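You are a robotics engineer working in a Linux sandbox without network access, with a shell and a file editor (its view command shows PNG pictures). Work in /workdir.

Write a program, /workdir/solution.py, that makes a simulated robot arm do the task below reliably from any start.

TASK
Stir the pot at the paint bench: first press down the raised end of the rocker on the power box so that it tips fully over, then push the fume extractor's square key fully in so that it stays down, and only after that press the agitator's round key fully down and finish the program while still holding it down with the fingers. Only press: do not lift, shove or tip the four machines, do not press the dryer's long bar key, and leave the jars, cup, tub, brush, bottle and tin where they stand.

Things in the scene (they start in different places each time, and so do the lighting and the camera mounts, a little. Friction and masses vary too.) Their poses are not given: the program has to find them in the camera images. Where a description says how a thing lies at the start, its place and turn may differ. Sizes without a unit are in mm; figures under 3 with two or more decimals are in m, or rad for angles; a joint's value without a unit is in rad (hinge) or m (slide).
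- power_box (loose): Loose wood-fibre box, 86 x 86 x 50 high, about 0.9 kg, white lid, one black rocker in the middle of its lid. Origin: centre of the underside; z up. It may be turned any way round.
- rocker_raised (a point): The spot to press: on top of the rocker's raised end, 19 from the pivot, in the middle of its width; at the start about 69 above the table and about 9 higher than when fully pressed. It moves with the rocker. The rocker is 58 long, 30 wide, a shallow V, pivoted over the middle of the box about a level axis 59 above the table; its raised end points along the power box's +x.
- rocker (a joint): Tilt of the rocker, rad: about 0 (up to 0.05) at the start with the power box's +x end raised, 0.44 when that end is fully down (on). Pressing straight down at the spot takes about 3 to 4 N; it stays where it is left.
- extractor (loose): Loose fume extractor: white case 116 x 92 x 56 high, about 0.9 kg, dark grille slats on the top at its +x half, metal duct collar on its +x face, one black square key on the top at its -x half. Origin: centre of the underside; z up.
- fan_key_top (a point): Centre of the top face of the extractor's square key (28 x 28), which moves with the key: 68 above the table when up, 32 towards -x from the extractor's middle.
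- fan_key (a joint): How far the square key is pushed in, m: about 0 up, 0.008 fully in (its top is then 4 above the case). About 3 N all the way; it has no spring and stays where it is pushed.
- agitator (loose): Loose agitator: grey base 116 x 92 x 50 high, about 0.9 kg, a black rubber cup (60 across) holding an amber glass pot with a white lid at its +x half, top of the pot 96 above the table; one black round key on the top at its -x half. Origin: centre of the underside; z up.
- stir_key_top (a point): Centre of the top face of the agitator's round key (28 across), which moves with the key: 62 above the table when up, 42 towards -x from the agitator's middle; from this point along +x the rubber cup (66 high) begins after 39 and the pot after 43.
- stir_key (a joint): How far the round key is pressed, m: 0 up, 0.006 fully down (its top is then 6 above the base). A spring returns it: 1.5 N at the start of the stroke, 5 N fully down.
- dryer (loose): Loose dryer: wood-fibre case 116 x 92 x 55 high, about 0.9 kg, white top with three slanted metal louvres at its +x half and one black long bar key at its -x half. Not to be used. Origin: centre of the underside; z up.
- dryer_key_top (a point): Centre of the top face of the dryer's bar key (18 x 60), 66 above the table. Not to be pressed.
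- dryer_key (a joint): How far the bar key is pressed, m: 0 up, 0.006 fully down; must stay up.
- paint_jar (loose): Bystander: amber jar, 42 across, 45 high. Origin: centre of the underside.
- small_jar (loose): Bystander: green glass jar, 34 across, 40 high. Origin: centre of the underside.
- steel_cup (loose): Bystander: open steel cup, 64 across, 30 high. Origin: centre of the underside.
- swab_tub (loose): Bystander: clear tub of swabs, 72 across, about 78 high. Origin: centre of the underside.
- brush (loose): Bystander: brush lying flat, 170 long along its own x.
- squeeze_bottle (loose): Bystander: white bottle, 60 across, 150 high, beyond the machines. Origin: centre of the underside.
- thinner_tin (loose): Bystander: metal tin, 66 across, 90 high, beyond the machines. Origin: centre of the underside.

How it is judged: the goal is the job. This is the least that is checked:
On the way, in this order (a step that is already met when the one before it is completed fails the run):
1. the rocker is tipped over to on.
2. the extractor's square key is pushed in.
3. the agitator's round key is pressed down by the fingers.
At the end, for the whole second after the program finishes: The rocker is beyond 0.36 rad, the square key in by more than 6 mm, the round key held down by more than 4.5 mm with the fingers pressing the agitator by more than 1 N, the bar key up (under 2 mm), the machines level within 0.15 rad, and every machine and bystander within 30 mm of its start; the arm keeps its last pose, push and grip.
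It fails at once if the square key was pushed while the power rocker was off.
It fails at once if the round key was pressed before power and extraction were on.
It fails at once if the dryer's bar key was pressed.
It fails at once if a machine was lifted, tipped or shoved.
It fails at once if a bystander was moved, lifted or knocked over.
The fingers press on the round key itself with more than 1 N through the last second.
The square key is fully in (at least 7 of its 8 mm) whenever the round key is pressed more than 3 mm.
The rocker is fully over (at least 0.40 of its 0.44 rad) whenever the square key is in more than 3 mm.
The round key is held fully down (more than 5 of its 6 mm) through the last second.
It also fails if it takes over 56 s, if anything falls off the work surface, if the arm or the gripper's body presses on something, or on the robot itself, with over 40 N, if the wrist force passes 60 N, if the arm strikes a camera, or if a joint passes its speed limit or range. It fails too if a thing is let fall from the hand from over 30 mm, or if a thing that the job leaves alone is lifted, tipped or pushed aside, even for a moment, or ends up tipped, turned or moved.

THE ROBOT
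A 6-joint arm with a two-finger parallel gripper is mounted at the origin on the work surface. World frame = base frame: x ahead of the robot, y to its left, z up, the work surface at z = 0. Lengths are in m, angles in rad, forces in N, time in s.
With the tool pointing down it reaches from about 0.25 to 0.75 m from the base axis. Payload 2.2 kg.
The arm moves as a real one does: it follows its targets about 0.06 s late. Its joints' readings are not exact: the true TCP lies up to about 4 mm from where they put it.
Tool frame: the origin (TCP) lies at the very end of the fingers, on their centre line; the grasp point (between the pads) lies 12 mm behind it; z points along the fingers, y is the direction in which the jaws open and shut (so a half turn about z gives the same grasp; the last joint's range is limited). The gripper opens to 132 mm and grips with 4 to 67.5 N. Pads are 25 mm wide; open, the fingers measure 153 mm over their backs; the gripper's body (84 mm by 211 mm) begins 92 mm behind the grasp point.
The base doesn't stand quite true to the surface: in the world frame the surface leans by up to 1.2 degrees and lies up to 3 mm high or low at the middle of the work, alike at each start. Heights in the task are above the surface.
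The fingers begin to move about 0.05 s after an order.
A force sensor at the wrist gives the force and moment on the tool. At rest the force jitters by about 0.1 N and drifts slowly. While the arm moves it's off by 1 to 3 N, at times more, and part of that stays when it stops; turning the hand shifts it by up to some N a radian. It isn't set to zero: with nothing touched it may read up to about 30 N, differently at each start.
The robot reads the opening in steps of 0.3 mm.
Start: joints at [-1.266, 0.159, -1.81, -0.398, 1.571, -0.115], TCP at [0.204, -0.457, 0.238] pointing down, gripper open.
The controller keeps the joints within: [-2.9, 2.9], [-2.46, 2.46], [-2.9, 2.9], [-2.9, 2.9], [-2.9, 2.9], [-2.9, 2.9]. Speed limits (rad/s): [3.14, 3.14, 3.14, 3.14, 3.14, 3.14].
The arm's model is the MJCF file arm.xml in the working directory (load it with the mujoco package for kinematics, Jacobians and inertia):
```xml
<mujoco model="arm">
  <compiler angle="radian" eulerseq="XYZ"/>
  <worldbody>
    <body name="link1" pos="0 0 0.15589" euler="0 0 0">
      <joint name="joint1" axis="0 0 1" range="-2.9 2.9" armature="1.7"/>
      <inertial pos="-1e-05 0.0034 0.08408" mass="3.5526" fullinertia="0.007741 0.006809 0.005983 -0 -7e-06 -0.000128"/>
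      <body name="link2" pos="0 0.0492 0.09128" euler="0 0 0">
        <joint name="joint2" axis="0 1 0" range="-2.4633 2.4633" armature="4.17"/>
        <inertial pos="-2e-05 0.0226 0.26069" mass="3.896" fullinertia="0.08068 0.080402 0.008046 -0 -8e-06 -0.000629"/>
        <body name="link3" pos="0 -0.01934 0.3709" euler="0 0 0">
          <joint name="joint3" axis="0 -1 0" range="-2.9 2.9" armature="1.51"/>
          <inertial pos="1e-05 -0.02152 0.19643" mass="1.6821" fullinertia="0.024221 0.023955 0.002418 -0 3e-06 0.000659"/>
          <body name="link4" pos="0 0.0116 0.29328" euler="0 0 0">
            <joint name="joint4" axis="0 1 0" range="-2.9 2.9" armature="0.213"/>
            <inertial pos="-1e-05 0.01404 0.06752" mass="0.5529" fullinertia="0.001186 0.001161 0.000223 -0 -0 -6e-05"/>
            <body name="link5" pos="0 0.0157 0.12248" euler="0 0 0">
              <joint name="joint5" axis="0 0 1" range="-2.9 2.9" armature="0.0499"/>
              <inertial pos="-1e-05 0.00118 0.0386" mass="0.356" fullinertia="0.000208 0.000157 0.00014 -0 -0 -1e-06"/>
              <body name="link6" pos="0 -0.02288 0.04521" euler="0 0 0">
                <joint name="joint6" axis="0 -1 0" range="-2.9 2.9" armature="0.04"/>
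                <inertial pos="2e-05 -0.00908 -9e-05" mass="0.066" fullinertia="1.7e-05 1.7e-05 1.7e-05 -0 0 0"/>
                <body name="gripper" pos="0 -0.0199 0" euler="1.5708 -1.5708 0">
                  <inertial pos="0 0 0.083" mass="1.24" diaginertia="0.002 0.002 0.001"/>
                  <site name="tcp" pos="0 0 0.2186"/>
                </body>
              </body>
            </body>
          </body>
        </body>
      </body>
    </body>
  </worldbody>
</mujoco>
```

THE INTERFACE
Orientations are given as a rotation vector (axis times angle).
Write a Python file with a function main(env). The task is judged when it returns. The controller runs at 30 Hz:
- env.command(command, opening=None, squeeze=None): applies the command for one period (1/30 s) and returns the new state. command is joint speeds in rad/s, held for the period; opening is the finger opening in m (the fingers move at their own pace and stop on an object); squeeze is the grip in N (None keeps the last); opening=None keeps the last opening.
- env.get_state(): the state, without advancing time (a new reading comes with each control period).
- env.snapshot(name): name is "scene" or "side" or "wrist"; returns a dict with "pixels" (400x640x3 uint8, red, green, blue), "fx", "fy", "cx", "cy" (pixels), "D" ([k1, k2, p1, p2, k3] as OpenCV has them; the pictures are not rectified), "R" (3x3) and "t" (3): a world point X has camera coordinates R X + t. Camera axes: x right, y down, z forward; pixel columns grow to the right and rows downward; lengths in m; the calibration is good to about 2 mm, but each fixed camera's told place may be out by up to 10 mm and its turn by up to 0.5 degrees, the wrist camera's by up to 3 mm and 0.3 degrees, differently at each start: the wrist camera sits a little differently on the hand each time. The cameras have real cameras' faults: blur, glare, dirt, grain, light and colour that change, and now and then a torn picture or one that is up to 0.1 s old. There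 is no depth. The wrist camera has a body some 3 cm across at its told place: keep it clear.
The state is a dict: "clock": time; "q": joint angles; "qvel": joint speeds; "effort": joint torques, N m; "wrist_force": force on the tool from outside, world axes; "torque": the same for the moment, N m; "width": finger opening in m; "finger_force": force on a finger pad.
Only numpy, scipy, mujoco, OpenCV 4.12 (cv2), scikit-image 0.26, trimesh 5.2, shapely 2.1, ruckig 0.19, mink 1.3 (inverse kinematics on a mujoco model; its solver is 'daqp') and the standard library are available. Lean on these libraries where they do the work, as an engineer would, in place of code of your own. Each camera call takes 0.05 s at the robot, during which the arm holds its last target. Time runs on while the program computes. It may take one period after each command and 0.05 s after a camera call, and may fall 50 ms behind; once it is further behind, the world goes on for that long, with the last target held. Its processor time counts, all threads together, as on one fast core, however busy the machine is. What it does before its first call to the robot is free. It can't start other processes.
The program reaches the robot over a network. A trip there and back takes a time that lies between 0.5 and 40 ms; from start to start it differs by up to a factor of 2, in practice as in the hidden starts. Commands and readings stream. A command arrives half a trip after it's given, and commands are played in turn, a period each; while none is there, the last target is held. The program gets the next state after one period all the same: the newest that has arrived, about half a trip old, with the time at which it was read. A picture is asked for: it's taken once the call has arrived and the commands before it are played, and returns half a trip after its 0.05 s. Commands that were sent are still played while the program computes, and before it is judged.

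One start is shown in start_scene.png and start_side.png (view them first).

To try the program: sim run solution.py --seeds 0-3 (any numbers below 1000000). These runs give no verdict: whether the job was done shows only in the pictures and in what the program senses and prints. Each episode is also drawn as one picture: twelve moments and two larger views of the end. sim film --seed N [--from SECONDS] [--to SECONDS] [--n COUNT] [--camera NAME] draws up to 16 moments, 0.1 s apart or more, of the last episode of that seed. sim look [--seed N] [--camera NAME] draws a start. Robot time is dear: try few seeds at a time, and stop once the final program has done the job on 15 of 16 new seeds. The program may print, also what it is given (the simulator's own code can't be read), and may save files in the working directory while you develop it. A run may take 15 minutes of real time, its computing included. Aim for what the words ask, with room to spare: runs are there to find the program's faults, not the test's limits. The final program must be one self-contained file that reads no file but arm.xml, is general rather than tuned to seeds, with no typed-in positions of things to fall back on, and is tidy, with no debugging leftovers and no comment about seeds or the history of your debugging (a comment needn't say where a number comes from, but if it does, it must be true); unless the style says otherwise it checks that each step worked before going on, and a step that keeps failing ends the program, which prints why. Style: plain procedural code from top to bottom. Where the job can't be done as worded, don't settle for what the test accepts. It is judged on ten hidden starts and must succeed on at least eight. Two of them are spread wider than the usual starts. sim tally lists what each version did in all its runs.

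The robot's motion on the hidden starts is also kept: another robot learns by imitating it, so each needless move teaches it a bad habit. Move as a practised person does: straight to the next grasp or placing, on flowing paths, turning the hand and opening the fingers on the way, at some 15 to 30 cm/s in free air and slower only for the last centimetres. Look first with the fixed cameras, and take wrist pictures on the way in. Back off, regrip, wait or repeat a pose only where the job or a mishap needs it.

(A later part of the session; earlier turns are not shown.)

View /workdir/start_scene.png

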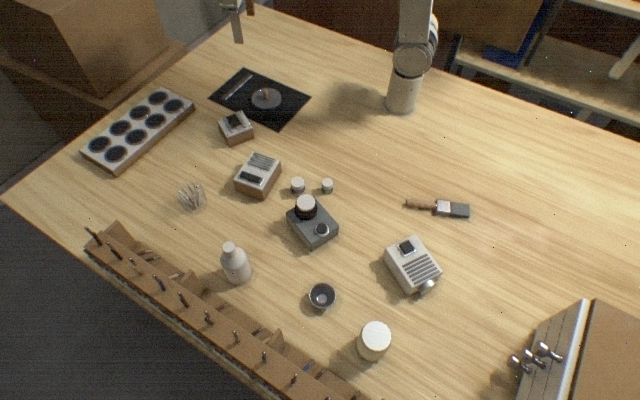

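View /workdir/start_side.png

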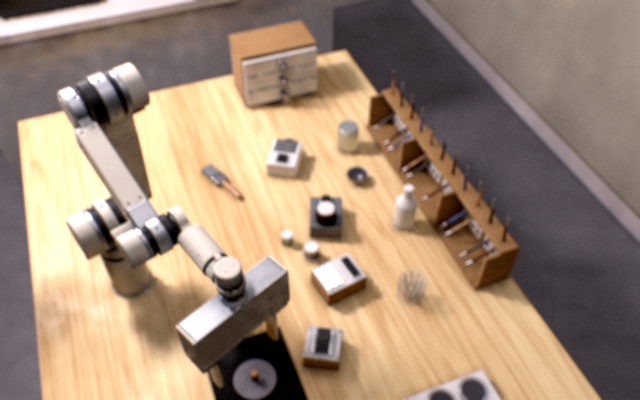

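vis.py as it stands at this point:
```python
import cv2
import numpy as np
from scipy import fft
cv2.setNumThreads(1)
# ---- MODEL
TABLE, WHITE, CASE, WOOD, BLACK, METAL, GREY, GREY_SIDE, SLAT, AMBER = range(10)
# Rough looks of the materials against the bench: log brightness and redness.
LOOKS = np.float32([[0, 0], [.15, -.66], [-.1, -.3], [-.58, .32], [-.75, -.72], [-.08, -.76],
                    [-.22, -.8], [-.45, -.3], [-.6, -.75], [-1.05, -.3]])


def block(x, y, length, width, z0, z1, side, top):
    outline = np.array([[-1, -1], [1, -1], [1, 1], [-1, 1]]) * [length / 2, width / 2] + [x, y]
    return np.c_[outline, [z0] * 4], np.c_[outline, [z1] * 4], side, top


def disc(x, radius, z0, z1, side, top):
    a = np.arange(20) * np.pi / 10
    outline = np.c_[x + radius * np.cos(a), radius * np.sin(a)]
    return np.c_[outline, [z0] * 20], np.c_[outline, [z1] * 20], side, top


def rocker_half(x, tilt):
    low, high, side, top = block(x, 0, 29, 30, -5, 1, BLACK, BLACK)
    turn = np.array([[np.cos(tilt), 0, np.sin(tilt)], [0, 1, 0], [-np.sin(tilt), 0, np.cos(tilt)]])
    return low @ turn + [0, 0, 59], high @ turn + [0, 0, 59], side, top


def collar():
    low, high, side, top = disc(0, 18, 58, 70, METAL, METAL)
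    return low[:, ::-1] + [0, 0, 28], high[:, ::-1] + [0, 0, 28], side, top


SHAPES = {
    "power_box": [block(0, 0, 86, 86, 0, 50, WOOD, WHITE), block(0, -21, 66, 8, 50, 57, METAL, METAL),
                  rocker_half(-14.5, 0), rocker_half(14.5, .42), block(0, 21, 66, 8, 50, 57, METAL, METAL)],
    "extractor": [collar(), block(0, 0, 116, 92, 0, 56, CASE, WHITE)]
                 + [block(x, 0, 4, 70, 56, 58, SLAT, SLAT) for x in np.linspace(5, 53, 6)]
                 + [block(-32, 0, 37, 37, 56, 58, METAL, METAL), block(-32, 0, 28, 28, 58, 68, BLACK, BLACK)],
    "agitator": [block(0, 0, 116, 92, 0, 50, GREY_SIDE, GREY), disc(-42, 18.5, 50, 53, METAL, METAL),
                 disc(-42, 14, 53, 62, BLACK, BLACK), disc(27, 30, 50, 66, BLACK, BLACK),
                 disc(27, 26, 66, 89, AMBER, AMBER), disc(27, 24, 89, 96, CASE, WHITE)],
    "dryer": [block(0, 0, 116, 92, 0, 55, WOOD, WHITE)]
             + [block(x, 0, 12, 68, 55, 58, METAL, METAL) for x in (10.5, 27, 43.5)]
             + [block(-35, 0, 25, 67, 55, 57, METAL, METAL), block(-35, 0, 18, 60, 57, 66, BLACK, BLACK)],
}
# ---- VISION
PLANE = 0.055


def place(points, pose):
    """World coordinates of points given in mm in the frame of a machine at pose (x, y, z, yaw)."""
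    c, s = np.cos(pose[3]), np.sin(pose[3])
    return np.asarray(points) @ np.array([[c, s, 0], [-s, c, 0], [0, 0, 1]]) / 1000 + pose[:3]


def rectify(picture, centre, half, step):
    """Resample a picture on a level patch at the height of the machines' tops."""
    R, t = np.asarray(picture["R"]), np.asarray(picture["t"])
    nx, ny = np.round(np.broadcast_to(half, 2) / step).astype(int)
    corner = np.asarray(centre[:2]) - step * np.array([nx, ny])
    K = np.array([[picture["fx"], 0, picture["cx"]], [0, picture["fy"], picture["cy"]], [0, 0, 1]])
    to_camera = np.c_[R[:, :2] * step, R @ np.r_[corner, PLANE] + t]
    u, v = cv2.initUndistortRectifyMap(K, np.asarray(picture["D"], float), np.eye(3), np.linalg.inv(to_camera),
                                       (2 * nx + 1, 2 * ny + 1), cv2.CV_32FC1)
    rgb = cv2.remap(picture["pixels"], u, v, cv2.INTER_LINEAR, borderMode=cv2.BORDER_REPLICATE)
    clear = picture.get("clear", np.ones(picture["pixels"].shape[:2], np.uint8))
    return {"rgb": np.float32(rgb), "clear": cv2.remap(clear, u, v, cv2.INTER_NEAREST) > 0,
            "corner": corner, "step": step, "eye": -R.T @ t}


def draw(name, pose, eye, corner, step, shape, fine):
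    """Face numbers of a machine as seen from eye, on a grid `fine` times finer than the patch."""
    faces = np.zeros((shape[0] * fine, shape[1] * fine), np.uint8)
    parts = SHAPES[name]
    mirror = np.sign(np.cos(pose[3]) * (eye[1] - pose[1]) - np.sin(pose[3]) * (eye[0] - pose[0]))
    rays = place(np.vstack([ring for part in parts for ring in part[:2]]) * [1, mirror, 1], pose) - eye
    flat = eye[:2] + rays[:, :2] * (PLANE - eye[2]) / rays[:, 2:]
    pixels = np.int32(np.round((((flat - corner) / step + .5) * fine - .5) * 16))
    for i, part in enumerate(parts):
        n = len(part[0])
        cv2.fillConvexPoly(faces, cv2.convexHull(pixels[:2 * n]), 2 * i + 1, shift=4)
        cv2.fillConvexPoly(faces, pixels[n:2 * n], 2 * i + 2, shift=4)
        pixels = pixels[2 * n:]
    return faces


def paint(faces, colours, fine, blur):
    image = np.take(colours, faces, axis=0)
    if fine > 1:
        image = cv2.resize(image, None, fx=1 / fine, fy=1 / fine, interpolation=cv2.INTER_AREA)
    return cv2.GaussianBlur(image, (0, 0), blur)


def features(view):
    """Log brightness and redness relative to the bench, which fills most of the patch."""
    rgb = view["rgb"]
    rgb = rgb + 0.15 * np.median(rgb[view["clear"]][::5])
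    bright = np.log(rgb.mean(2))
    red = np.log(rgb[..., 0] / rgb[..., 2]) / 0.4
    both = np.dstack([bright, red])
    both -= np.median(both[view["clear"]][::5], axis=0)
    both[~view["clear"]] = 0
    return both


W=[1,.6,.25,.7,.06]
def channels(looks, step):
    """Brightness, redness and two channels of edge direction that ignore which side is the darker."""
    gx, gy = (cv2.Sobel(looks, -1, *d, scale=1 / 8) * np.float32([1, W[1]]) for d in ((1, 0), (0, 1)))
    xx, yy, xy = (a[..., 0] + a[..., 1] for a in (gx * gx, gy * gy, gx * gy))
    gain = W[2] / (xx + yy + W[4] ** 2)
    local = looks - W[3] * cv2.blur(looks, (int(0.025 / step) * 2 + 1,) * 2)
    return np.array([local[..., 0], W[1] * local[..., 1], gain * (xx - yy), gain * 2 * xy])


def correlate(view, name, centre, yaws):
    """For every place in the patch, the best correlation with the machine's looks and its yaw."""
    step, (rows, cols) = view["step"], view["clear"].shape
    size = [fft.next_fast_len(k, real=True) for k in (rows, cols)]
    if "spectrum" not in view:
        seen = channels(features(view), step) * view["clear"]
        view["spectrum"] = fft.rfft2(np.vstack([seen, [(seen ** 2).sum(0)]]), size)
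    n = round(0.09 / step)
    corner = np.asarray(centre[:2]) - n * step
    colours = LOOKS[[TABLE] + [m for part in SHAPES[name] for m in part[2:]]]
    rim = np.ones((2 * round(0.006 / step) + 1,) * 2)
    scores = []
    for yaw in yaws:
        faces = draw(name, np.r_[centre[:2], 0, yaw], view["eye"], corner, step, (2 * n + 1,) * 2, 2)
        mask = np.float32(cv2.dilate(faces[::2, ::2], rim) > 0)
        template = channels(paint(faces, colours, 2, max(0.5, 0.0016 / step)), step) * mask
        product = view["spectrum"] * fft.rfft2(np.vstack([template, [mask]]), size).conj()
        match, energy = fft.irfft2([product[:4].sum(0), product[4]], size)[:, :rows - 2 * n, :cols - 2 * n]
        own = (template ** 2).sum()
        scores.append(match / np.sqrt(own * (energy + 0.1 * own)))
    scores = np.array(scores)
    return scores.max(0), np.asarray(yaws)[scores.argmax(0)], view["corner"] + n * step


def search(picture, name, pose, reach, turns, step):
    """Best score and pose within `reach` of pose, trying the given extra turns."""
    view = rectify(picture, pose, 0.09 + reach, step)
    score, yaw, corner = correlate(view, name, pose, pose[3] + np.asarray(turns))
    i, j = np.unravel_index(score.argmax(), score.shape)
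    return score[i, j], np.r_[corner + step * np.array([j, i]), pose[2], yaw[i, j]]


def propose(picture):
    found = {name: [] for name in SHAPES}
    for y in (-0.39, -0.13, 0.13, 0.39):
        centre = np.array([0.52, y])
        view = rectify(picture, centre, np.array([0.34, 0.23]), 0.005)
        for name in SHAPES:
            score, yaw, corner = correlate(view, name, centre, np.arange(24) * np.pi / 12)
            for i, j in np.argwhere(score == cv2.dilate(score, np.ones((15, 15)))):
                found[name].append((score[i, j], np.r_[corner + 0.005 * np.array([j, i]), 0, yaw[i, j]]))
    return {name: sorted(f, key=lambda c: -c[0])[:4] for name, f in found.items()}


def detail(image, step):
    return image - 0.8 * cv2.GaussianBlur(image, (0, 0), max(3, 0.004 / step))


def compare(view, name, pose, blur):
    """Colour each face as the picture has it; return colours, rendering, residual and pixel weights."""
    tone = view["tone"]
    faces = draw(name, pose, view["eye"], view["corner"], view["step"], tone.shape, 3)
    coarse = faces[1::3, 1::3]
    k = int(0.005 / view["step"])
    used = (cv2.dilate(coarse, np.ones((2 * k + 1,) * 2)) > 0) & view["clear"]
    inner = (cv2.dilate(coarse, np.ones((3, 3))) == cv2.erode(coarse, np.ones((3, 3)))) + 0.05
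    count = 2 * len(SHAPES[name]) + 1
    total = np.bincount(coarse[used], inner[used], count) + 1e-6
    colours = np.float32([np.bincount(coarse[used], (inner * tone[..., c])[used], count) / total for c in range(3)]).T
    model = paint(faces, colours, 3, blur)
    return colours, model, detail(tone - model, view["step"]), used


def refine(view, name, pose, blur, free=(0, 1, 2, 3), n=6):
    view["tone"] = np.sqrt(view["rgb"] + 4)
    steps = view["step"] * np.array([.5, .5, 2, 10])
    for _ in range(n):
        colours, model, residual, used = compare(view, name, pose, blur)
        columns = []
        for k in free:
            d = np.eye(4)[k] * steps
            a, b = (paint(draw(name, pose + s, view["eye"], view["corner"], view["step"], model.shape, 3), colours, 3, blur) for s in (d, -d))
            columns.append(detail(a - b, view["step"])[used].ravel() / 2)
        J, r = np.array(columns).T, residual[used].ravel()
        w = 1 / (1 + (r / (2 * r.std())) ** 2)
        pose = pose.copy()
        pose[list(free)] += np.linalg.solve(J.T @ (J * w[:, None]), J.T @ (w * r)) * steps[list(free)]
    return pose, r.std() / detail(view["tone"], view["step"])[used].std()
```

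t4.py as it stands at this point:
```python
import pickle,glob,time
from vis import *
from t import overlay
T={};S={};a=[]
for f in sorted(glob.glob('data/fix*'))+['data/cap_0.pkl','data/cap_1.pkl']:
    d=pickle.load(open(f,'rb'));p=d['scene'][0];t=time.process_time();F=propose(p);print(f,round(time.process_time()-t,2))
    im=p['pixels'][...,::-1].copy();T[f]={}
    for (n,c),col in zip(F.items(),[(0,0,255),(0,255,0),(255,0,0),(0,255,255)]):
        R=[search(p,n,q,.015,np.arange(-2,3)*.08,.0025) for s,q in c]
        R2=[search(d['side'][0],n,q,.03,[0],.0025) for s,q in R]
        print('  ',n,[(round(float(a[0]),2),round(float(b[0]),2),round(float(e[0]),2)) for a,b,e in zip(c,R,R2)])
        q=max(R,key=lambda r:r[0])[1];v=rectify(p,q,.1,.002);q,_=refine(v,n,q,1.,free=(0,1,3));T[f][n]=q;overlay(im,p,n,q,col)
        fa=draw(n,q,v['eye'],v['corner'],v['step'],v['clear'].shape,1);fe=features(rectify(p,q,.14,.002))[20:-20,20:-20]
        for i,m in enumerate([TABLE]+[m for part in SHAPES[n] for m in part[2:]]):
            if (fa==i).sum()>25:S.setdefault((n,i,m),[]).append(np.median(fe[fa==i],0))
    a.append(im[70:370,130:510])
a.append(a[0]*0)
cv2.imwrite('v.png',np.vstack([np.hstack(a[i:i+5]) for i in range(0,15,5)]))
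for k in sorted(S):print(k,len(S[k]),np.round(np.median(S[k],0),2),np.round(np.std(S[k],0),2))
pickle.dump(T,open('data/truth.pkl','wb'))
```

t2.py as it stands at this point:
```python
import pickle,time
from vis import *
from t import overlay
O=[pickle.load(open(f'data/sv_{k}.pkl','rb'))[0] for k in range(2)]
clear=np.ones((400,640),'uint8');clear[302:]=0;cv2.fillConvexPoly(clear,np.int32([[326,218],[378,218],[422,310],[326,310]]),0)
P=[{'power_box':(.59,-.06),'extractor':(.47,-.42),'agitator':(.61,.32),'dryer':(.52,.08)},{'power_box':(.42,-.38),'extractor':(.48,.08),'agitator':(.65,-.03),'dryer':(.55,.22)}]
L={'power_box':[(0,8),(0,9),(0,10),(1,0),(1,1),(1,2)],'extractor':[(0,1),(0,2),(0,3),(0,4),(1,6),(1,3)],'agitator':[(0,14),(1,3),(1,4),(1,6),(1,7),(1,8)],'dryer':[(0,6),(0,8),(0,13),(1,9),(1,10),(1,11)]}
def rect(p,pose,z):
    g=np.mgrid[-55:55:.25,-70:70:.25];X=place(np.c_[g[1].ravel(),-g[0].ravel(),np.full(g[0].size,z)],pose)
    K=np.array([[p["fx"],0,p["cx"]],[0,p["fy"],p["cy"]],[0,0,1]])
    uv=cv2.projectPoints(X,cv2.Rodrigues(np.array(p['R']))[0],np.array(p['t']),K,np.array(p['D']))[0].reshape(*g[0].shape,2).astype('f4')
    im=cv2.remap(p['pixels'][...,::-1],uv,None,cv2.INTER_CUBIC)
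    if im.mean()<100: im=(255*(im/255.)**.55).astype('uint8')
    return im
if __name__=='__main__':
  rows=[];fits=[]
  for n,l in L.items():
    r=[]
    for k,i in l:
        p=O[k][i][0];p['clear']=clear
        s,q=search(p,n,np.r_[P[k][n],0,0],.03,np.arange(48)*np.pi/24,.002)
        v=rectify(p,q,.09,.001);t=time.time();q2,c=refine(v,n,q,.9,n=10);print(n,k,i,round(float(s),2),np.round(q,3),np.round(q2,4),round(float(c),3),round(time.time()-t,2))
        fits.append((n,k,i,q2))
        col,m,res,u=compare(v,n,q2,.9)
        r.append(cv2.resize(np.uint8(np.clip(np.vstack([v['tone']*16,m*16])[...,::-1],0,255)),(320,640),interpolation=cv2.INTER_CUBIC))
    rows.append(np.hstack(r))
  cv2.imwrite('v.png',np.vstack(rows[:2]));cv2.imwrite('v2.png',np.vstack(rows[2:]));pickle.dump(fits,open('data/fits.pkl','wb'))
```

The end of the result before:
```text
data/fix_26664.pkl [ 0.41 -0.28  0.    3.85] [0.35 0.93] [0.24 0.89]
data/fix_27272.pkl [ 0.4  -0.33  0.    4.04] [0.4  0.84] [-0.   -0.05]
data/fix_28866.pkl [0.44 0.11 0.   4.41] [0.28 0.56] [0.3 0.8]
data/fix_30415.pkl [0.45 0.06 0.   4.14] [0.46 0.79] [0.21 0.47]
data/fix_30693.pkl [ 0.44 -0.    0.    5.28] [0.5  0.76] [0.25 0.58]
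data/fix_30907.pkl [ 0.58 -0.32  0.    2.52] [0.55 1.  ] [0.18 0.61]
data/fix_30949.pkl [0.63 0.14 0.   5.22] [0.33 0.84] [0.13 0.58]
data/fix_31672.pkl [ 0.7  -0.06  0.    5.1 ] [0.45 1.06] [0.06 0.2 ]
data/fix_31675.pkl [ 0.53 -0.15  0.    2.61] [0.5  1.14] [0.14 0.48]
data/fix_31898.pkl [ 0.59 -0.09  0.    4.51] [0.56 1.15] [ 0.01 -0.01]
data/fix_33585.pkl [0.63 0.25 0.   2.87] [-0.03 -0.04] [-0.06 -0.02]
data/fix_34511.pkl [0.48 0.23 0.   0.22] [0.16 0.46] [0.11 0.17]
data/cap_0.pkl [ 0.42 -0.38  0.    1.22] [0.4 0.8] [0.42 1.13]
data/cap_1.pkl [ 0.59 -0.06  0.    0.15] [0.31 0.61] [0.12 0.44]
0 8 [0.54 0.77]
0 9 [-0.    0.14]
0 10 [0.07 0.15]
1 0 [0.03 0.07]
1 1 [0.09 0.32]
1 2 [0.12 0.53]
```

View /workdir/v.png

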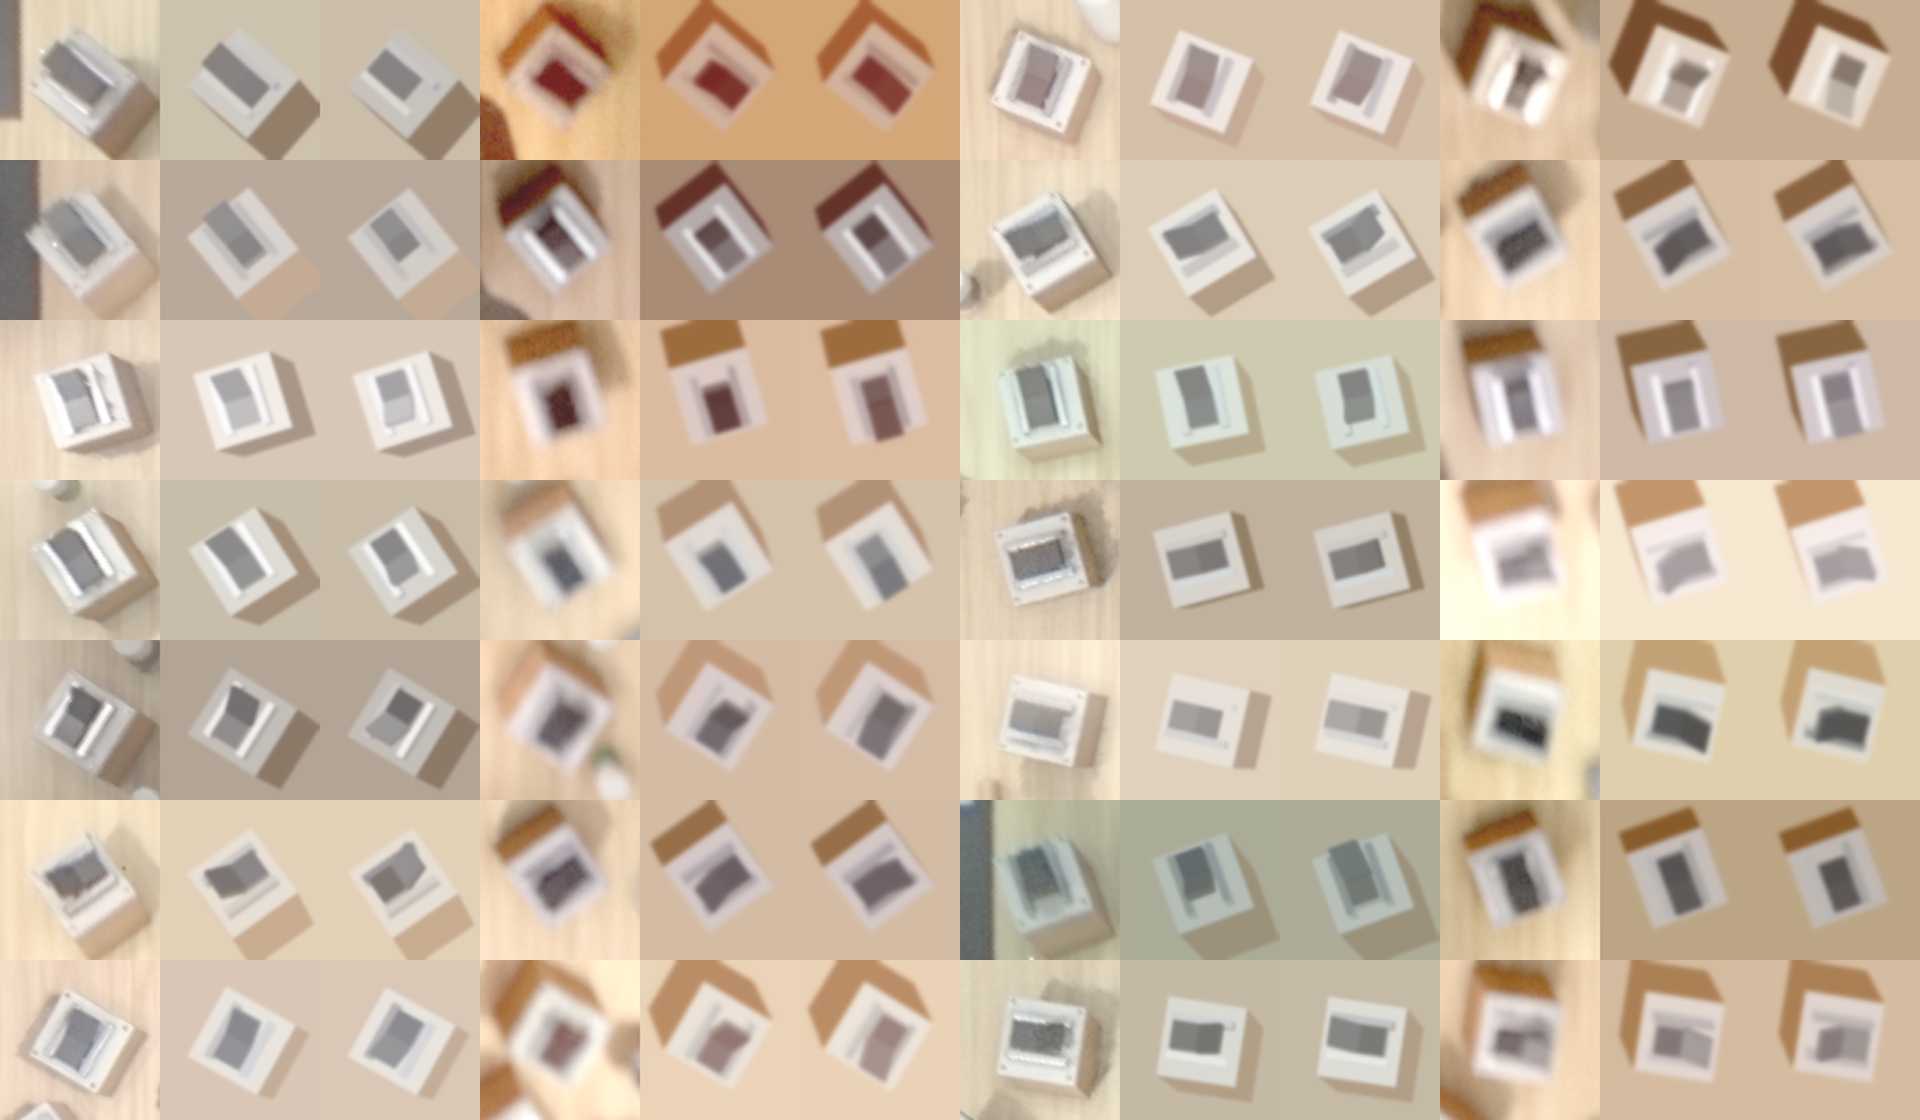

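```bash
cd /workdir; cat > solution.py <<'E'
"""Paint bench: tip the power rocker, push the extractor's key, then hold the agitator's key down.

The machines are found by matching simple solid models with the fixed cameras' pictures, and each
is located again with the wrist camera on the way in. The keys are pressed with the shut fingers
until the wrist force shows their end stop, and the stroke felt on the way is checked.

A machine's pose is (x, y, z, yaw) of its origin; the hand's pose is (x, y, z, yaw) of the TCP,
always pointing down. The models are in mm, everything else is in m, rad, N and s.
"""
import itertools

import cv2
import mujoco
import numpy as np
import ruckig
from scipy import fft
from scipy.spatial.transform import Rotation

cv2.setNumThreads(1)

# ---------------------------------------------------------------- models of the machines

BENCH, WHITE, CASE, WOOD, BLACK, METAL, GREY, GREY_SIDE, SLAT, AMBER = range(10)
# Log brightness and redness of these materials, relative to the bench.
LOOKS = np.float32([[0, 0], [.15, -.66], [-.1, -.3], [-.58, .32], [-.75, -.72], [-.08, -.76],
                    [-.22, -.8], [-.45, -.3], [-.6, -.75], [-1.05, -.3]])


def block(x, y, length, width, z0, z1, side, top):
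    """A part is a convex prism: bottom outline, top outline, side material, top material."""
    outline = np.array([[-1, -1], [1, -1], [1, 1], [-1, 1]]) * [length / 2, width / 2] + [x, y]
    return np.c_[outline, [z0] * 4], np.c_[outline, [z1] * 4], side, top


def disc(x, radius, z0, z1, side, top):
    angles = np.arange(20) * np.pi / 10
    outline = np.c_[x + radius * np.cos(angles), radius * np.sin(angles)]
    return np.c_[outline, [z0] * 20], np.c_[outline, [z1] * 20], side, top


def tilted(part, angle, pivot):
    """The part with its +x end raised by angle, moved to pivot."""
    turn = Rotation.from_euler("y", -angle)
    return turn.apply(part[0]) + pivot, turn.apply(part[1]) + pivot, part[2], part[3]


# Parts are listed in drawing order, for an eye on the +y side.
SHAPES = {
    "power_box": [block(0, 0, 86, 86, 0, 50, WOOD, WHITE),
                  block(0, -21, 66, 8, 50, 57, METAL, METAL),
                  block(-14.5, 0, 29, 30, 54, 60, BLACK, BLACK),
                  tilted(block(14.5, 0, 29, 30, -5, 1, BLACK, BLACK), 0.42, [0, 0, 59]),
                  block(0, 21, 66, 8, 50, 57, METAL, METAL)],
    "extractor": [tilted(disc(0, 18, 58, 70, METAL, METAL), -np.pi / 2, [0, 0, 28]),
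                  block(0, 0, 116, 92, 0, 56, CASE, WHITE),
                  *[block(x, 0, 4, 70, 56, 58, SLAT, SLAT) for x in np.linspace(5, 53, 6)],
                  block(-32, 0, 37, 37, 56, 58, METAL, METAL),
                  block(-32, 0, 28, 28, 58, 68, BLACK, BLACK)],
    "agitator": [block(0, 0, 116, 92, 0, 50, GREY_SIDE, GREY),
                 disc(-42, 18.5, 50, 53, METAL, METAL),
                 disc(-42, 14, 53, 62, BLACK, BLACK),
                 disc(27, 30, 50, 66, BLACK, BLACK),
                 disc(27, 26, 66, 89, AMBER, AMBER),
                 disc(27, 24, 89, 96, CASE, WHITE)],
    "dryer": [block(0, 0, 116, 92, 0, 55, WOOD, WHITE),
              *[block(x, 0, 12, 68, 55, 58, METAL, METAL) for x in (10.5, 27, 43.5)],
              block(-35, 0, 25, 67, 55, 57, METAL, METAL),
              block(-35, 0, 18, 60, 57, 66, BLACK, BLACK)],
}
VERTICES = {name: np.vstack([ring for part in parts for ring in part[:2]]) for name, parts in SHAPES.items()}

# Where the fingertips first touch (the flat tips meet the rocker at its highest edge), in mm.
SPOTS = {"power_box": [20, 0, 72], "extractor": [-32, 0, 68], "agitator": [-42, 0, 62]}
# Travel from there to the end stop.
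STROKES = {"power_box": 0.012, "extractor": 0.008, "agitator": 0.006}
HALF_TURN = np.array([0, 0, 0, np.pi])


def place(points, pose):
    """World coordinates of points given in mm in the frame of a machine."""
    c, s = np.cos(pose[3]), np.sin(pose[3])
    return np.asarray(points) @ np.array([[c, s, 0], [-s, c, 0], [0, 0, 1]]) / 1000 + pose[:3]


# ---------------------------------------------------------------- vision

PLANE = 0.055  # pictures and models are compared in a level plane at about the machines' tops
RADIUS = 0.09  # half the size of a patch that holds one machine
# The part of a wrist picture that the shut fingers and the gripper's body cover, with a margin.
HAND_OUTLINE = np.int32([[0, 318], [235, 318], [245, 298], [322, 298], [322, 216], [380, 216],
                         [424, 298], [540, 298], [550, 318], [640, 318], [640, 400], [0, 400]])


def take_picture(env, camera):
    picture = dict(env.snapshot(camera))
    picture["clear"] = np.ones(picture["pixels"].shape[:2], np.uint8)
    if camera == "wrist":
        cv2.fillPoly(picture["clear"], [HAND_OUTLINE], 0)
    return picture


def rectify(picture, centre, half, step):
    """Resample a picture on a patch of the plane, `step` m to the pixel."""
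    R, t = np.asarray(picture["R"]), np.asarray(picture["t"])
    nx, ny = np.round(np.broadcast_to(half, 2) / step).astype(int)
    corner = np.asarray(centre[:2]) - step * np.array([nx, ny])
    K = np.array([[picture["fx"], 0, picture["cx"]], [0, picture["fy"], picture["cy"]], [0, 0, 1]])
    to_camera = np.c_[R[:, :2] * step, R @ np.r_[corner, PLANE] + t]
    u, v = cv2.initUndistortRectifyMap(K, np.asarray(picture["D"], float), np.eye(3), np.linalg.inv(to_camera),
                                       (2 * nx + 1, 2 * ny + 1), cv2.CV_32FC1)
    rgb = np.float32(cv2.remap(picture["pixels"], u, v, cv2.INTER_LINEAR, borderMode=cv2.BORDER_REPLICATE))
    return {"rgb": rgb, "tone": np.sqrt(rgb + 4), "clear": cv2.remap(picture["clear"], u, v, cv2.INTER_NEAREST) > 0,
            "corner": corner, "step": step, "eye": -R.T @ t}


def draw(name, pose, eye, corner, step, shape):
    """Face numbers of a machine as seen from eye (0 is the bench), at twice the patch's resolution."""
    mirror = np.sign(np.cos(pose[3]) * (eye[1] - pose[1]) - np.sin(pose[3]) * (eye[0] - pose[0]))
    rays = place(VERTICES[name] * [1, mirror, 1], pose) - eye
    flat = eye[:2] + rays[:, :2] * (PLANE - eye[2]) / rays[:, 2:]
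    pixels = np.int32(np.round(((flat - corner) / step * 2 + 0.5) * 16))
    faces = np.zeros((2 * shape[0], 2 * shape[1]), np.uint8)
    for i, part in enumerate(SHAPES[name]):
        n = len(part[0])
        cv2.fillConvexPoly(faces, cv2.convexHull(pixels[:2 * n]), 2 * i + 1, shift=4)
        cv2.fillConvexPoly(faces, pixels[n:2 * n], 2 * i + 2, shift=4)
        pixels = pixels[2 * n:]
    return faces


def paint(faces, colours, blur):
    image = cv2.resize(np.take(colours, faces, axis=0), None, fx=0.5, fy=0.5, interpolation=cv2.INTER_AREA)
    return cv2.GaussianBlur(image, (0, 0), blur)


def widen(mask, pixels):
    return cv2.dilate(np.uint8(mask), np.ones((2 * round(pixels) + 1,) * 2)) > 0


def relative_looks(view):
    """Log brightness and redness relative to the bench, which fills most of the patch."""
    clear = view["clear"]
    rgb = view["rgb"] + 0.15 * np.median(view["rgb"][clear][::5]) + 0.5
    looks = np.dstack([np.log(rgb[..., 0] + rgb[..., 1] + rgb[..., 2]), 2.5 * np.log(rgb[..., 0] / rgb[..., 2])])
    return (looks - np.median(looks[clear][::5], axis=0)) * clear[..., None]


def channels(looks, step):
    """Local brightness and redness, and edge directions that ignore which side is darker (for glare)."""
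    looks = looks * np.float32([1, 0.6])
    gx, gy = cv2.Sobel(looks, -1, 1, 0, scale=1 / 8), cv2.Sobel(looks, -1, 0, 1, scale=1 / 8)
    xx, yy, xy = (a[..., 0] + a[..., 1] for a in (gx * gx, gy * gy, gx * gy))
    gain = 0.25 / (xx + yy + 0.06 ** 2)
    local = looks - 0.7 * cv2.blur(looks, (2 * round(0.025 / step) + 1,) * 2)
    return np.array([local[..., 0], local[..., 1], gain * (xx - yy), gain * 2 * xy])


def correlate(view, name, centre, yaws):
    """Places in the patch where the machine's looks correlate well, as (score, pose), best first."""
    step, (rows, cols) = view["step"], view["clear"].shape
    size = [fft.next_fast_len(k, real=True) for k in (rows, cols)]
    if "spectrum" not in view:
        seen = channels(relative_looks(view), step) * view["clear"]
        view["spectrum"] = fft.rfft2(np.vstack([seen, [(seen ** 2).sum(0)]]), size)
    n = round(RADIUS / step)
    colours = LOOKS[[BENCH] + [material for part in SHAPES[name] for material in part[2:]]]
    scores = []
    for yaw in yaws:
        faces = draw(name, np.r_[centre[:2], 0, yaw], view["eye"], centre[:2] - n * step, step, (2 * n + 1,) * 2)
        mask = np.float32(widen(faces[::2, ::2], 0.006 / step))
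        template = channels(paint(faces, colours, max(0.5, 0.0016 / step)), step) * mask
        product = view["spectrum"] * fft.rfft2(np.vstack([template, [mask]]), size).conj()
        match, energy = fft.irfft2([product[:4].sum(0), product[4]], size)[:, :rows - 2 * n, :cols - 2 * n]
        own = (template ** 2).sum()
        scores.append(match / np.sqrt(own * (energy + 0.1 * own)))
    best, which = np.max(scores, axis=0), np.argmax(scores, axis=0)
    peaks = [(best[i, j], np.r_[view["corner"] + step * np.array([j + n, i + n]), 0, yaws[which[i, j]]])
             for i, j in np.argwhere(best == cv2.dilate(best, np.ones((15, 15))))]
    return sorted(peaks, key=lambda peak: -peak[0])


def search(picture, name, pose, reach, turns, step):
    """The best (score, pose) within `reach` of pose, trying each of the extra turns."""
    return correlate(rectify(picture, pose, RADIUS + reach, step), name, pose, pose[3] + np.array(turns))[0]


def detail(image, step):
    return image - 0.8 * cv2.blur(image, (2 * round(0.006 / step) + 1,) * 2)


def compare(view, name, pose, blur):
    """Colour each face of the model as the picture has it: faces, colours and what remains unexplained."""
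    tone, step = view["tone"], view["step"]
    fine = draw(name, pose, view["eye"], view["corner"], step, tone.shape)
    faces = np.ascontiguousarray(fine[::2, ::2])
    used = widen(faces, 0.005 / step) & view["clear"]
    weight = (cv2.morphologyEx(faces, cv2.MORPH_GRADIENT, np.ones((3, 3))) == 0)[used] + 0.05
    count = 2 * len(SHAPES[name]) + 1
    total = np.bincount(faces[used], weight, count) + 1e-6
    colours = np.float32([np.bincount(faces[used], weight * c, count) / total for c in tone[used].T]).T
    model = paint(fine, colours, blur)
    return faces, used, colours, model, detail((tone - model) * view["clear"][..., None], step)


def improve(view, name, pose, blur, axes):
    """One robust Gauss-Newton step on the given axes of the pose."""
    step = view["step"]
    _, used, colours, model, residual = compare(view, name, pose, blur)
    nudges = step * np.diag([1, 1, 4, 20])[axes]
    columns = []
    for axis, nudge in zip(axes, nudges):
        if axis < 2:
            change = -cv2.Sobel(model, -1, 1 - axis, axis, scale=1 / 8)
        else:
            ahead, behind = (paint(draw(name, pose + d, view["eye"], view["corner"], step, model.shape), colours, blur)
                             for d in (nudge / 2, -nudge / 2))
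            change = ahead - behind
        columns.append(detail(change, step).reshape(-1, 3).compress(used.ravel(), axis=0).ravel())
    J, r = np.array(columns), residual[used].ravel()
    weighted = J / (1 + (r / (2 * r.std() + 1e-6)) ** 2)
    move = np.linalg.solve(weighted @ J.T + 1e-3 * np.eye(len(axes)), weighted @ r)
    return pose + np.clip(move, -2, 2) @ nudges


def raised_end_vote(view, pose, blur):
    """Positive if the rocker looks raised at +x of the pose, negative if at -x."""
    fits = [compare(view, "power_box", p, blur) for p in (pose, pose + HALF_TURN)]
    rocker = np.any([(fit[0] >= 5) & (fit[0] <= 8) for fit in fits], axis=0)
    around = widen(rocker, 0.003 / view["step"]) & view["clear"]
    same, turned = ((fit[4][around] ** 2).sum() + 1e-6 for fit in fits)
    return float(np.log(turned / same))


def candidates(picture, other, name, strips):
    """Likely poses of a machine, scored in both fixed cameras: (score, pose, pose in the other camera)."""
    yaws = np.arange(24) * np.pi / 12
    peaks = [peak for centre, view in strips for peak in correlate(view, name, centre, yaws)[:4]]
    found = []
    for _, rough in sorted(peaks, key=lambda peak: -peak[0]):
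        if len(found) < 4 and all(np.linalg.norm(rough[:2] - pose[:2]) > 0.02 for _, pose, _ in found):
            score, pose = search(picture, name, rough, 0.012, [-0.1, 0, 0.1], 0.003)
            other_score, other_pose = search(other, name, pose, 0.03, [0], 0.003)
            found.append(((score + other_score) / 2, pose, other_pose))
    return found


def find_machines(env):
    """Poses of the four machines from the fixed cameras, and the vote for the rocker's raised end."""
    blurs = {"scene": 1.2, "side": 1.8}
    for cameras in (("scene", "side"), ("side", "scene"), ("scene", "side")):
        pictures = [take_picture(env, camera) for camera in cameras]
        centres = [np.array([0.53, y]) for y in (-0.42, -0.14, 0.14, 0.42)]
        strips = [(centre, rectify(pictures[0], centre, np.array([0.35, 0.235]), 0.005)) for centre in centres]
        options = [candidates(*pictures, name, strips) for name in SHAPES]
        layouts = [layout for layout in itertools.product(*options)
                   if all(np.linalg.norm(a[1][:2] - b[1][:2]) > 0.085 for a, b in itertools.combinations(layout, 2))]
        if not layouts:
            continue
        layout = dict(zip(SHAPES, max(layouts, key=lambda layout: sum(option[0] for option in layout))))
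        print("seen:", ", ".join(f"{name} {option[0]:.2f}" for name, option in layout.items()))
        if min(layout[name][0] for name in SPOTS) < 0.52:
            continue
        vote = 0
        for camera, picture, pose in zip(cameras, pictures, layout["power_box"][1:]):
            view = rectify(picture, pose, RADIUS, 0.0015)
            for _ in range(4):
                pose = improve(view, "power_box", pose, blurs[camera], [0, 1, 3])
            vote += raised_end_vote(view, pose, blurs[camera])
        return {name: (pose + other_pose) / 2 for name, (_, pose, other_pose) in layout.items()}, vote
    raise RuntimeError("the fixed cameras do not show the machines clearly")


# ---------------------------------------------------------------- arm

PERIOD = 1 / 30
CRUISE_HEIGHT = 0.16  # fingertips above everything on the bench
CRUISE_SPEED = 0.28
LOOK_SPEED = 0.045    # sinking speed while a wrist picture is taken and worked out
PRESS_SPEED = 0.022
GATE = 0.014          # the slow press starts this far above a key
STOP_FORCE = 8.5      # well above the 3 to 5 N that the keys take, so this is the end stop
MODEL = mujoco.MjModel.from_xml_path("arm.xml")
DATA = mujoco.MjData(MODEL)


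def kinematics(q):
    """Position, orientation and Jacobian of the TCP."""
    DATA.qpos[:] = q
    mujoco.mj_kinematics(MODEL, DATA)
    mujoco.mj_comPos(MODEL, DATA)
    jacobian = np.zeros((6, 6))
    mujoco.mj_jacSite(MODEL, DATA, jacobian[:3], jacobian[3:], MODEL.site("tcp").id)
    return DATA.site("tcp").xpos.copy(), DATA.site("tcp").xmat.reshape(3, 3).copy(), jacobian


def start_arm(env):
    state = env.get_state()
    position, orientation, _ = kinematics(state["q"])
    plan = ruckig.InputParameter(4)
    plan.current_position = [*position, np.arctan2(orientation[1, 0], orientation[0, 0])]
    plan.max_acceleration = [0.7, 0.7, 0.8, 3.0]
    plan.max_jerk = [4.0, 4.0, 6.0, 15.0]
    return {"env": env, "q": np.array(state["q"]), "plan": plan, "generator": ruckig.Ruckig(4, PERIOD),
            "output": ruckig.OutputParameter(4), "tcp": position, "trim": np.zeros(2),
            "forces": [state["wrist_force"][2]]}


def planned(arm):
    return np.array(arm["plan"].current_position)


def aim(arm, goal, z_speed, end_speed=0.0, together=True):
    """Head for goal, arriving with a downward end_speed; unless `together`, z moves at its own pace."""
    plan = arm["plan"]
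    way = np.abs(goal[:2] - planned(arm)[:2]) + 1e-6
    speed = CRUISE_SPEED * way.max() / np.linalg.norm(way)
    sync = ruckig.Synchronization
    plan.target_position = list(goal)
    plan.target_velocity = [0, 0, -end_speed, 0]
    plan.max_velocity = [speed, speed, z_speed, 1.2]
    plan.per_dof_synchronization = [sync.Time, sync.Time, sync.Time if together else sync.No, sync.Time]


def advance(arm, centring=False):
    """Follow the plan for one period; True once it has arrived. Centring trims out the joints' friction."""
    result = arm["generator"].update(arm["plan"], arm["output"])
    arm["output"].pass_to_input(arm["plan"])
    pose = planned(arm)
    if centring:
        lagged = pose[:2] - 0.08 * np.array(arm["plan"].current_velocity[:2])
        arm["trim"] = np.clip(arm["trim"] + 0.1 * (lagged - arm["tcp"][:2]), -0.004, 0.004)
    wanted = Rotation.from_euler("xz", [np.pi, pose[3]]).as_matrix()
    q = arm["q"].copy()
    for _ in range(2):
        position, orientation, jacobian = kinematics(q)
        error = np.r_[pose[:3] + np.r_[arm["trim"], 0] - position, Rotation.from_matrix(wanted @ orientation.T).as_rotvec()]
        q += np.linalg.solve(jacobian.T @ jacobian + 1e-5 * np.eye(6), jacobian.T @ error)
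    speeds = (q - arm["q"]) / PERIOD
    speeds /= max(1, np.abs(speeds).max() / 2.2)
    state = arm["env"].command(speeds, opening=0.0, squeeze=30)
    arm["q"] += speeds * PERIOD
    arm["tcp"] = kinematics(state["q"])[0]
    arm["forces"].append(state["wrist_force"][2])
    return result == ruckig.Result.Finished


def hand_yaw(arm, name, pose):
    """Square to the rocker or square key, with the camera outwards; no wrist turn for the round key."""
    here, bearing = planned(arm), np.arctan2(pose[1], pose[0])
    if name == "agitator":
        return here[3] + bearing - np.arctan2(here[1], here[0])
    return bearing + (pose[3] - bearing + np.pi / 4) % (np.pi / 2) - np.pi / 4


def travel(arm, name, pose):
    """Lift off, cross to the machine and start to sink, with the key just ahead of the fingers."""
    here = planned(arm)
    yaw = hand_yaw(arm, name, pose)
    target = pose[:2] if name == "power_box" else place(SPOTS[name], pose)[:2]
    goal = np.r_[target - 0.015 * np.array([np.cos(yaw), np.sin(yaw)]), CRUISE_HEIGHT, yaw]
    aim(arm, np.r_[here[:2], CRUISE_HEIGHT, here[3]], 0.25)
    while planned(arm)[2] < 0.085:
        advance(arm)
    aim(arm, goal, 0.25, together=here[2] > CRUISE_HEIGHT)
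    while np.linalg.norm(planned(arm)[:2] - goal[:2]) > 0.04:
        arm["trim"] *= 0.9
        advance(arm)
    goal[2] = 0.11
    aim(arm, goal, LOOK_SPEED, together=False)
    while np.linalg.norm(planned(arm)[:2] - goal[:2]) > 0.0003:
        advance(arm)
    advance(arm)


def look_closer(arm, name, guess):
    """The machine's pose in a wrist picture, and that view. It is worked out in slices while the hand sinks."""
    for _ in range(4):
        picture = take_picture(arm["env"], "wrist")
        score, pose = search(picture, name, guess, 0.03, [-0.06, 0, 0.06], 0.002)
        view = rectify(picture, pose, RADIUS, 0.00125)
        for axes in ([0, 1, 3], [0, 1, 2, 3], [0, 1, 2, 3], [0, 1, 2, 3], [0, 1, 2, 3]):
            advance(arm, centring=True)
            pose = improve(view, name, pose, 0.75, axes)
        advance(arm, centring=True)
        print(f"{name}: match {score:.2f}, at {np.round(pose, 4)}, {np.round(pose - guess, 4)} from the guess")
        if score > 0.35 and abs(pose[2]) < 0.018 and abs(pose[3] - guess[3]) < 0.2:
            return pose, view
    raise RuntimeError(f"the wrist camera does not show the {name} where it should be")


def press(arm, name, pose):
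    """Go down on the key until its end stop is felt. Returns the stroke felt and the force reading in free air."""
    spot = place(SPOTS[name], pose)
    goal = np.r_[spot + [0, 0, GATE], planned(arm)[3]]
    zero = np.median(arm["forces"][-9:])
    aim(arm, goal, 0.13, PRESS_SPEED)
    while not advance(arm, centring=True):
        pass
    goal[2] = spot[2] - STROKES[name] - 0.018
    trace = []
    while True:
        force = arm["forces"][-1] - zero
        trace.append((arm["tcp"][2], force))
        if force > STOP_FORCE:
            break
        aim(arm, goal, PRESS_SPEED)
        if advance(arm, centring=arm["tcp"][2] > spot[2] + 0.004):
            raise RuntimeError(f"no end stop was felt at the {name}'s key")
    heights, forces = np.array(trace).T
    free = np.flatnonzero(forces < 1.2)
    stroke = heights[free[-1] if len(free) else 0] - heights[-1]
    print(f"{name}: stroke {stroke * 1000:.1f} mm, stop {(spot[2] - heights[-1]) * 1000:.1f} below the top")
    goal[2] = planned(arm)[2] - 0.001
    aim(arm, goal, PRESS_SPEED)
    for _ in range(4):
        advance(arm)
    return stroke, zero


def main(env):
    poses, vote = find_machines(env)
    arm = start_arm(env)
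    for name in ("power_box", "extractor", "agitator"):
        travel(arm, name, poses[name])
        pose, view = look_closer(arm, name, poses[name])
        if name == "power_box":
            v = raised_end_vote(view, pose, 0.75)
            print('votes', vote, v)
            if vote + v < 0:
                pose = pose + HALF_TURN
        press(arm, name, pose)
    for _ in range(40):
        advance(arm)
E
cat > wrap.txt <<'E'

_main=main
def main(env):
    import pickle,traceback
    L={'pics':[],'log':[]}
    class W:
        def get_state(s): return env.get_state()
        def command(s,c,**k):
            st=env.command(c,**k);L['log'].append((np.array(c),st));return st
        def snapshot(s,n):
            p=env.snapshot(n);L['pics'].append((n,p,len(L['log'])));return p
    try: _main(W())
    except Exception: print(traceback.format_exc())
    key='%05d'%(abs(L['pics'][0][1]['t'][0])*1e5);print('key',key)
    pickle.dump(L,open('data/run_%s.pkl'%key,'wb'))
E
cat > off.py <<'E'
import pickle,glob,time
from solution import *
class Env:
    def __init__(s,d): s.d=d
    def snapshot(s,n): return s.d[n][0]
T=pickle.load(open('data/truth.pkl','rb'))
for f in T:
    t=time.process_time();P,v=find_machines(Env(pickle.load(open(f,'rb'))))
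    print(f,round(time.process_time()-t,2),round(v,2),[np.round((P[n]-T[f][n])[[0,1,3]],3).tolist() for n in P])
from t2 import O
for n,k,i,q in pickle.load(open('data/fits.pkl','rb'))[:18]:
    p=take_picture(Env({'wrist':[O[k][i][0]]}),'wrist');t0=time.process_time();s,pose=search(p,n,q+[.01,-.01,0,0],.03,[-.06,0,.06],.002);v=rectify(p,pose,RADIUS,.00125);t1=time.process_time()
    for a in [[0,1,3]]+[[0,1,2,3]]*4: pose=improve(v,n,pose,.75,a)
    t2=time.process_time();p5=pose
    for a in [[0,1,2,3]]*8: pose=improve(v,n,pose,.75,a)
    print(n,k,i,round(float(s),2),np.round(p5,4),np.round(pose-p5,4),round(t1-t0,3),round((t2-t1)/5,3),raised_end_vote(v,p5,.75) if n[0]=='p' else '')
E
OMP_NUM_THREADS=1 python -c "import numpy;numpy.set_printoptions(suppress=True);import off"
```

```text
seen: power_box 0.73, extractor 0.67, agitator 0.69, dryer 0.74
data/fix_26664.pkl 0.58 1.68 [[0.0, 0.0, -0.019], [-0.003, -0.003, -0.011], [-0.001, -0.005, 0.041], [-0.005, -0.0, 0.001]]
seen: power_box 0.70, extractor 0.67, agitator 0.75, dryer 0.76
data/fix_27272.pkl 0.53 0.81 [[-0.004, -0.001, -0.015], [-0.004, -0.002, -0.018], [-0.004, -0.002, -0.0], [-0.007, -0.003, -0.029]]
seen: power_box 0.75, extractor 0.73, agitator 0.74, dryer 0.79
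data/fix_28866.pkl 0.61 1.15 [[0.0, -0.001, 0.042], [0.0, 0.0, 0.015], [-0.0, -0.003, -0.033], [0.002, 0.004, -0.043]]
seen: power_box 0.79, extractor 0.64, agitator 0.78, dryer 0.66
data/fix_30415.pkl 0.5 1.4 [[-0.009, -0.01, 0.044], [-0.008, -0.008, 0.029], [-0.009, -0.013, -0.016], [-0.213, -0.57, 1.455]]
seen: power_box 0.77, extractor 0.63, agitator 0.78, dryer 0.78
data/fix_30693.pkl 0.51 1.17 [[0.002, 0.005, -0.041], [0.004, 0.007, -0.026], [0.004, 0.006, -0.029], [0.001, 0.004, 0.006]]
seen: power_box 0.81, extractor 0.70, agitator 0.73, dryer 0.77
data/fix_30907.pkl 0.58 1.64 [[-0.003, 0.0, -0.004], [-0.005, -0.001, -0.044], [-0.007, -0.002, -0.011], [-0.007, -0.002, -0.037]]
seen: power_box 0.78, extractor 0.71, agitator 0.70, dryer 0.73
data/fix_30949.pkl 0.56 1.26 [[-0.004, -0.003, 0.015], [-0.003, -0.001, -0.03], [0.002, 0.001, -0.005], [-0.006, -0.003, 0.02]]
seen: power_box 0.76, extractor 0.63, agitator 0.75, dryer 0.78
data/fix_31672.pkl 0.57 1.16 [[-0.002, -0.008, 0.039], [-0.004, -0.008, -0.043], [-0.002, -0.01, 0.04], [-0.0, -0.004, 0.024]]
seen: power_box 0.84, extractor 0.70, agitator 0.79, dryer 0.75
data/fix_31675.pkl 0.52 1.64 [[-0.004, 0.003, 0.011], [-0.005, 0.002, -0.015], [-0.003, 0.006, 0.013], [-0.007, 0.0, 0.005]]
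seen: power_box 0.76, extractor 0.60, agitator 0.73, dryer 0.63
data/fix_31898.pkl 0.52 1.09 [[0.005, -0.002, 0.038], [0.002, -0.003, 0.039], [0.003, -0.003, 0.01], [0.004, -0.004, 0.019]]
seen: power_box 0.73, extractor 0.65, agitator 0.78, dryer 0.71
data/fix_33585.pkl 0.59 -0.04 [[-0.004, 0.001, 0.006], [-0.002, 0.006, 0.015], [-0.001, 0.007, 0.008], [-0.004, 0.001, -0.036]]
seen: power_box 0.78, extractor 0.62, agitator 0.78, dryer 0.76
data/fix_34511.pkl 0.55 0.56 [[-0.014, -0.001, 0.037], [-0.006, 0.003, -0.026], [-0.014, -0.003, -0.007], [-0.008, 0.002, -0.047]]
seen: power_box 0.80, extractor 0.69, agitator 0.79, dryer 0.75
data/cap_0.pkl 0.56 1.75 [[-0.005, -0.007, -0.008], [-0.006, -0.011, -0.008], [-0.007, -0.011, 0.066], [-0.007, -0.012, 0.031]]
seen: power_box 0.75, extractor 0.69, agitator 0.76, dryer 0.78
data/cap_1.pkl 0.57 1.14 [[-0.001, -0.003, 0.007], [0.003, 0.003, -0.002], [-0.004, -0.007, -0.025], [-0.001, -0.003, 0.033]]
power_box 0 8 0.8 [ 0.5955 -0.0643 -0.0001  0.1612] [-0.0002  0.0004  0.0011 -0.0016] 0.009 0.006 0.6873487830162048
power_box 0 9 0.69 [ 0.5959 -0.0632  0.002   0.1612] [-0.0002 -0.0001 -0.0007 -0.0026] 0.008 0.006 0.08477039635181427
power_box 0 10 0.62 [ 0.5953 -0.0641 -0.0002  0.1652] [-0.0002 -0.0002 -0.0008 -0.0022] 0.008 0.006 0.20205658674240112
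power_box 1 0 0.79 [ 0.4057 -0.38    0.0021  1.2267] [ 0.0003 -0.0001  0.0014  0.0018] 0.008 0.006 0.12248196452856064
power_box 1 1 0.71 [ 0.4054 -0.3813 -0.0006  4.3992] [-0.0002 -0.0001 -0.0008  0.0003] 0.009 0.006 0.2181120067834854
power_box 1 2 0.59 [ 0.4051 -0.3803  0.0021  1.2298] [-0.0005 -0.0002 -0.0011  0.0011] 0.008 0.005 1.0230612754821777
extractor 0 1 0.7 [ 0.4827 -0.409   0.0013  3.8271] [ 0.0001 -0.     -0.0002  0.0002] 0.008 0.007 
extractor 0 2 0.67 [ 0.4827 -0.4092  0.0013  3.8298] [0.     0.0001 0.     0.0007] 0.009 0.007 
extractor 0 3 0.78 [ 0.4819 -0.4124  0.0009  3.8272] [ 0.  0.  0. -0.] 0.009 0.007 
extractor 0 4 0.68 [ 0.4856 -0.4057 -0.0005  3.8307] [ 0.0001  0.0001 -0.0004  0.0001] 0.009 0.007 
extractor 1 6 0.5 [ 0.4657  0.0789 -0.0063  5.3481] [-0.0033  0.0008 -0.0053 -0.0006] 0.008 0.007 
extractor 1 3 0.45 [ 0.4669  0.0813 -0.0045  5.3476] [-0.0004  0.0001 -0.0004  0.0192] 0.01 0.006 
agitator 0 14 0.64 [ 0.6153  0.3182 -0.0019  1.3091] [ 0.     -0.      0.0001  0.0025] 0.009 0.007 
agitator 1 3 0.76 [ 0.6419 -0.0295 -0.0042  5.0857] [ 0.     -0.0001 -0.0006  0.002 ] 0.008 0.007 
agitator 1 4 0.74 [ 0.6418 -0.0297 -0.0041  5.0864] [ 0.     -0.     -0.0003  0.0003] 0.009 0.007 
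agitator 1 6 0.74 [ 0.6416 -0.0325 -0.005   5.0839] [-0.     -0.     -0.0001  0.0012] 0.009 0.007 
agitator 1 7 0.74 [ 0.6434 -0.0267 -0.0061  5.0823] [-0.0001  0.0006 -0.0017  0.0024] 0.009 0.007 
agitator 1 8 0.74 [ 0.6414 -0.0294 -0.0053  5.0751] [-0.0001 -0.     -0.0004  0.0011] 0.009 0.007
```

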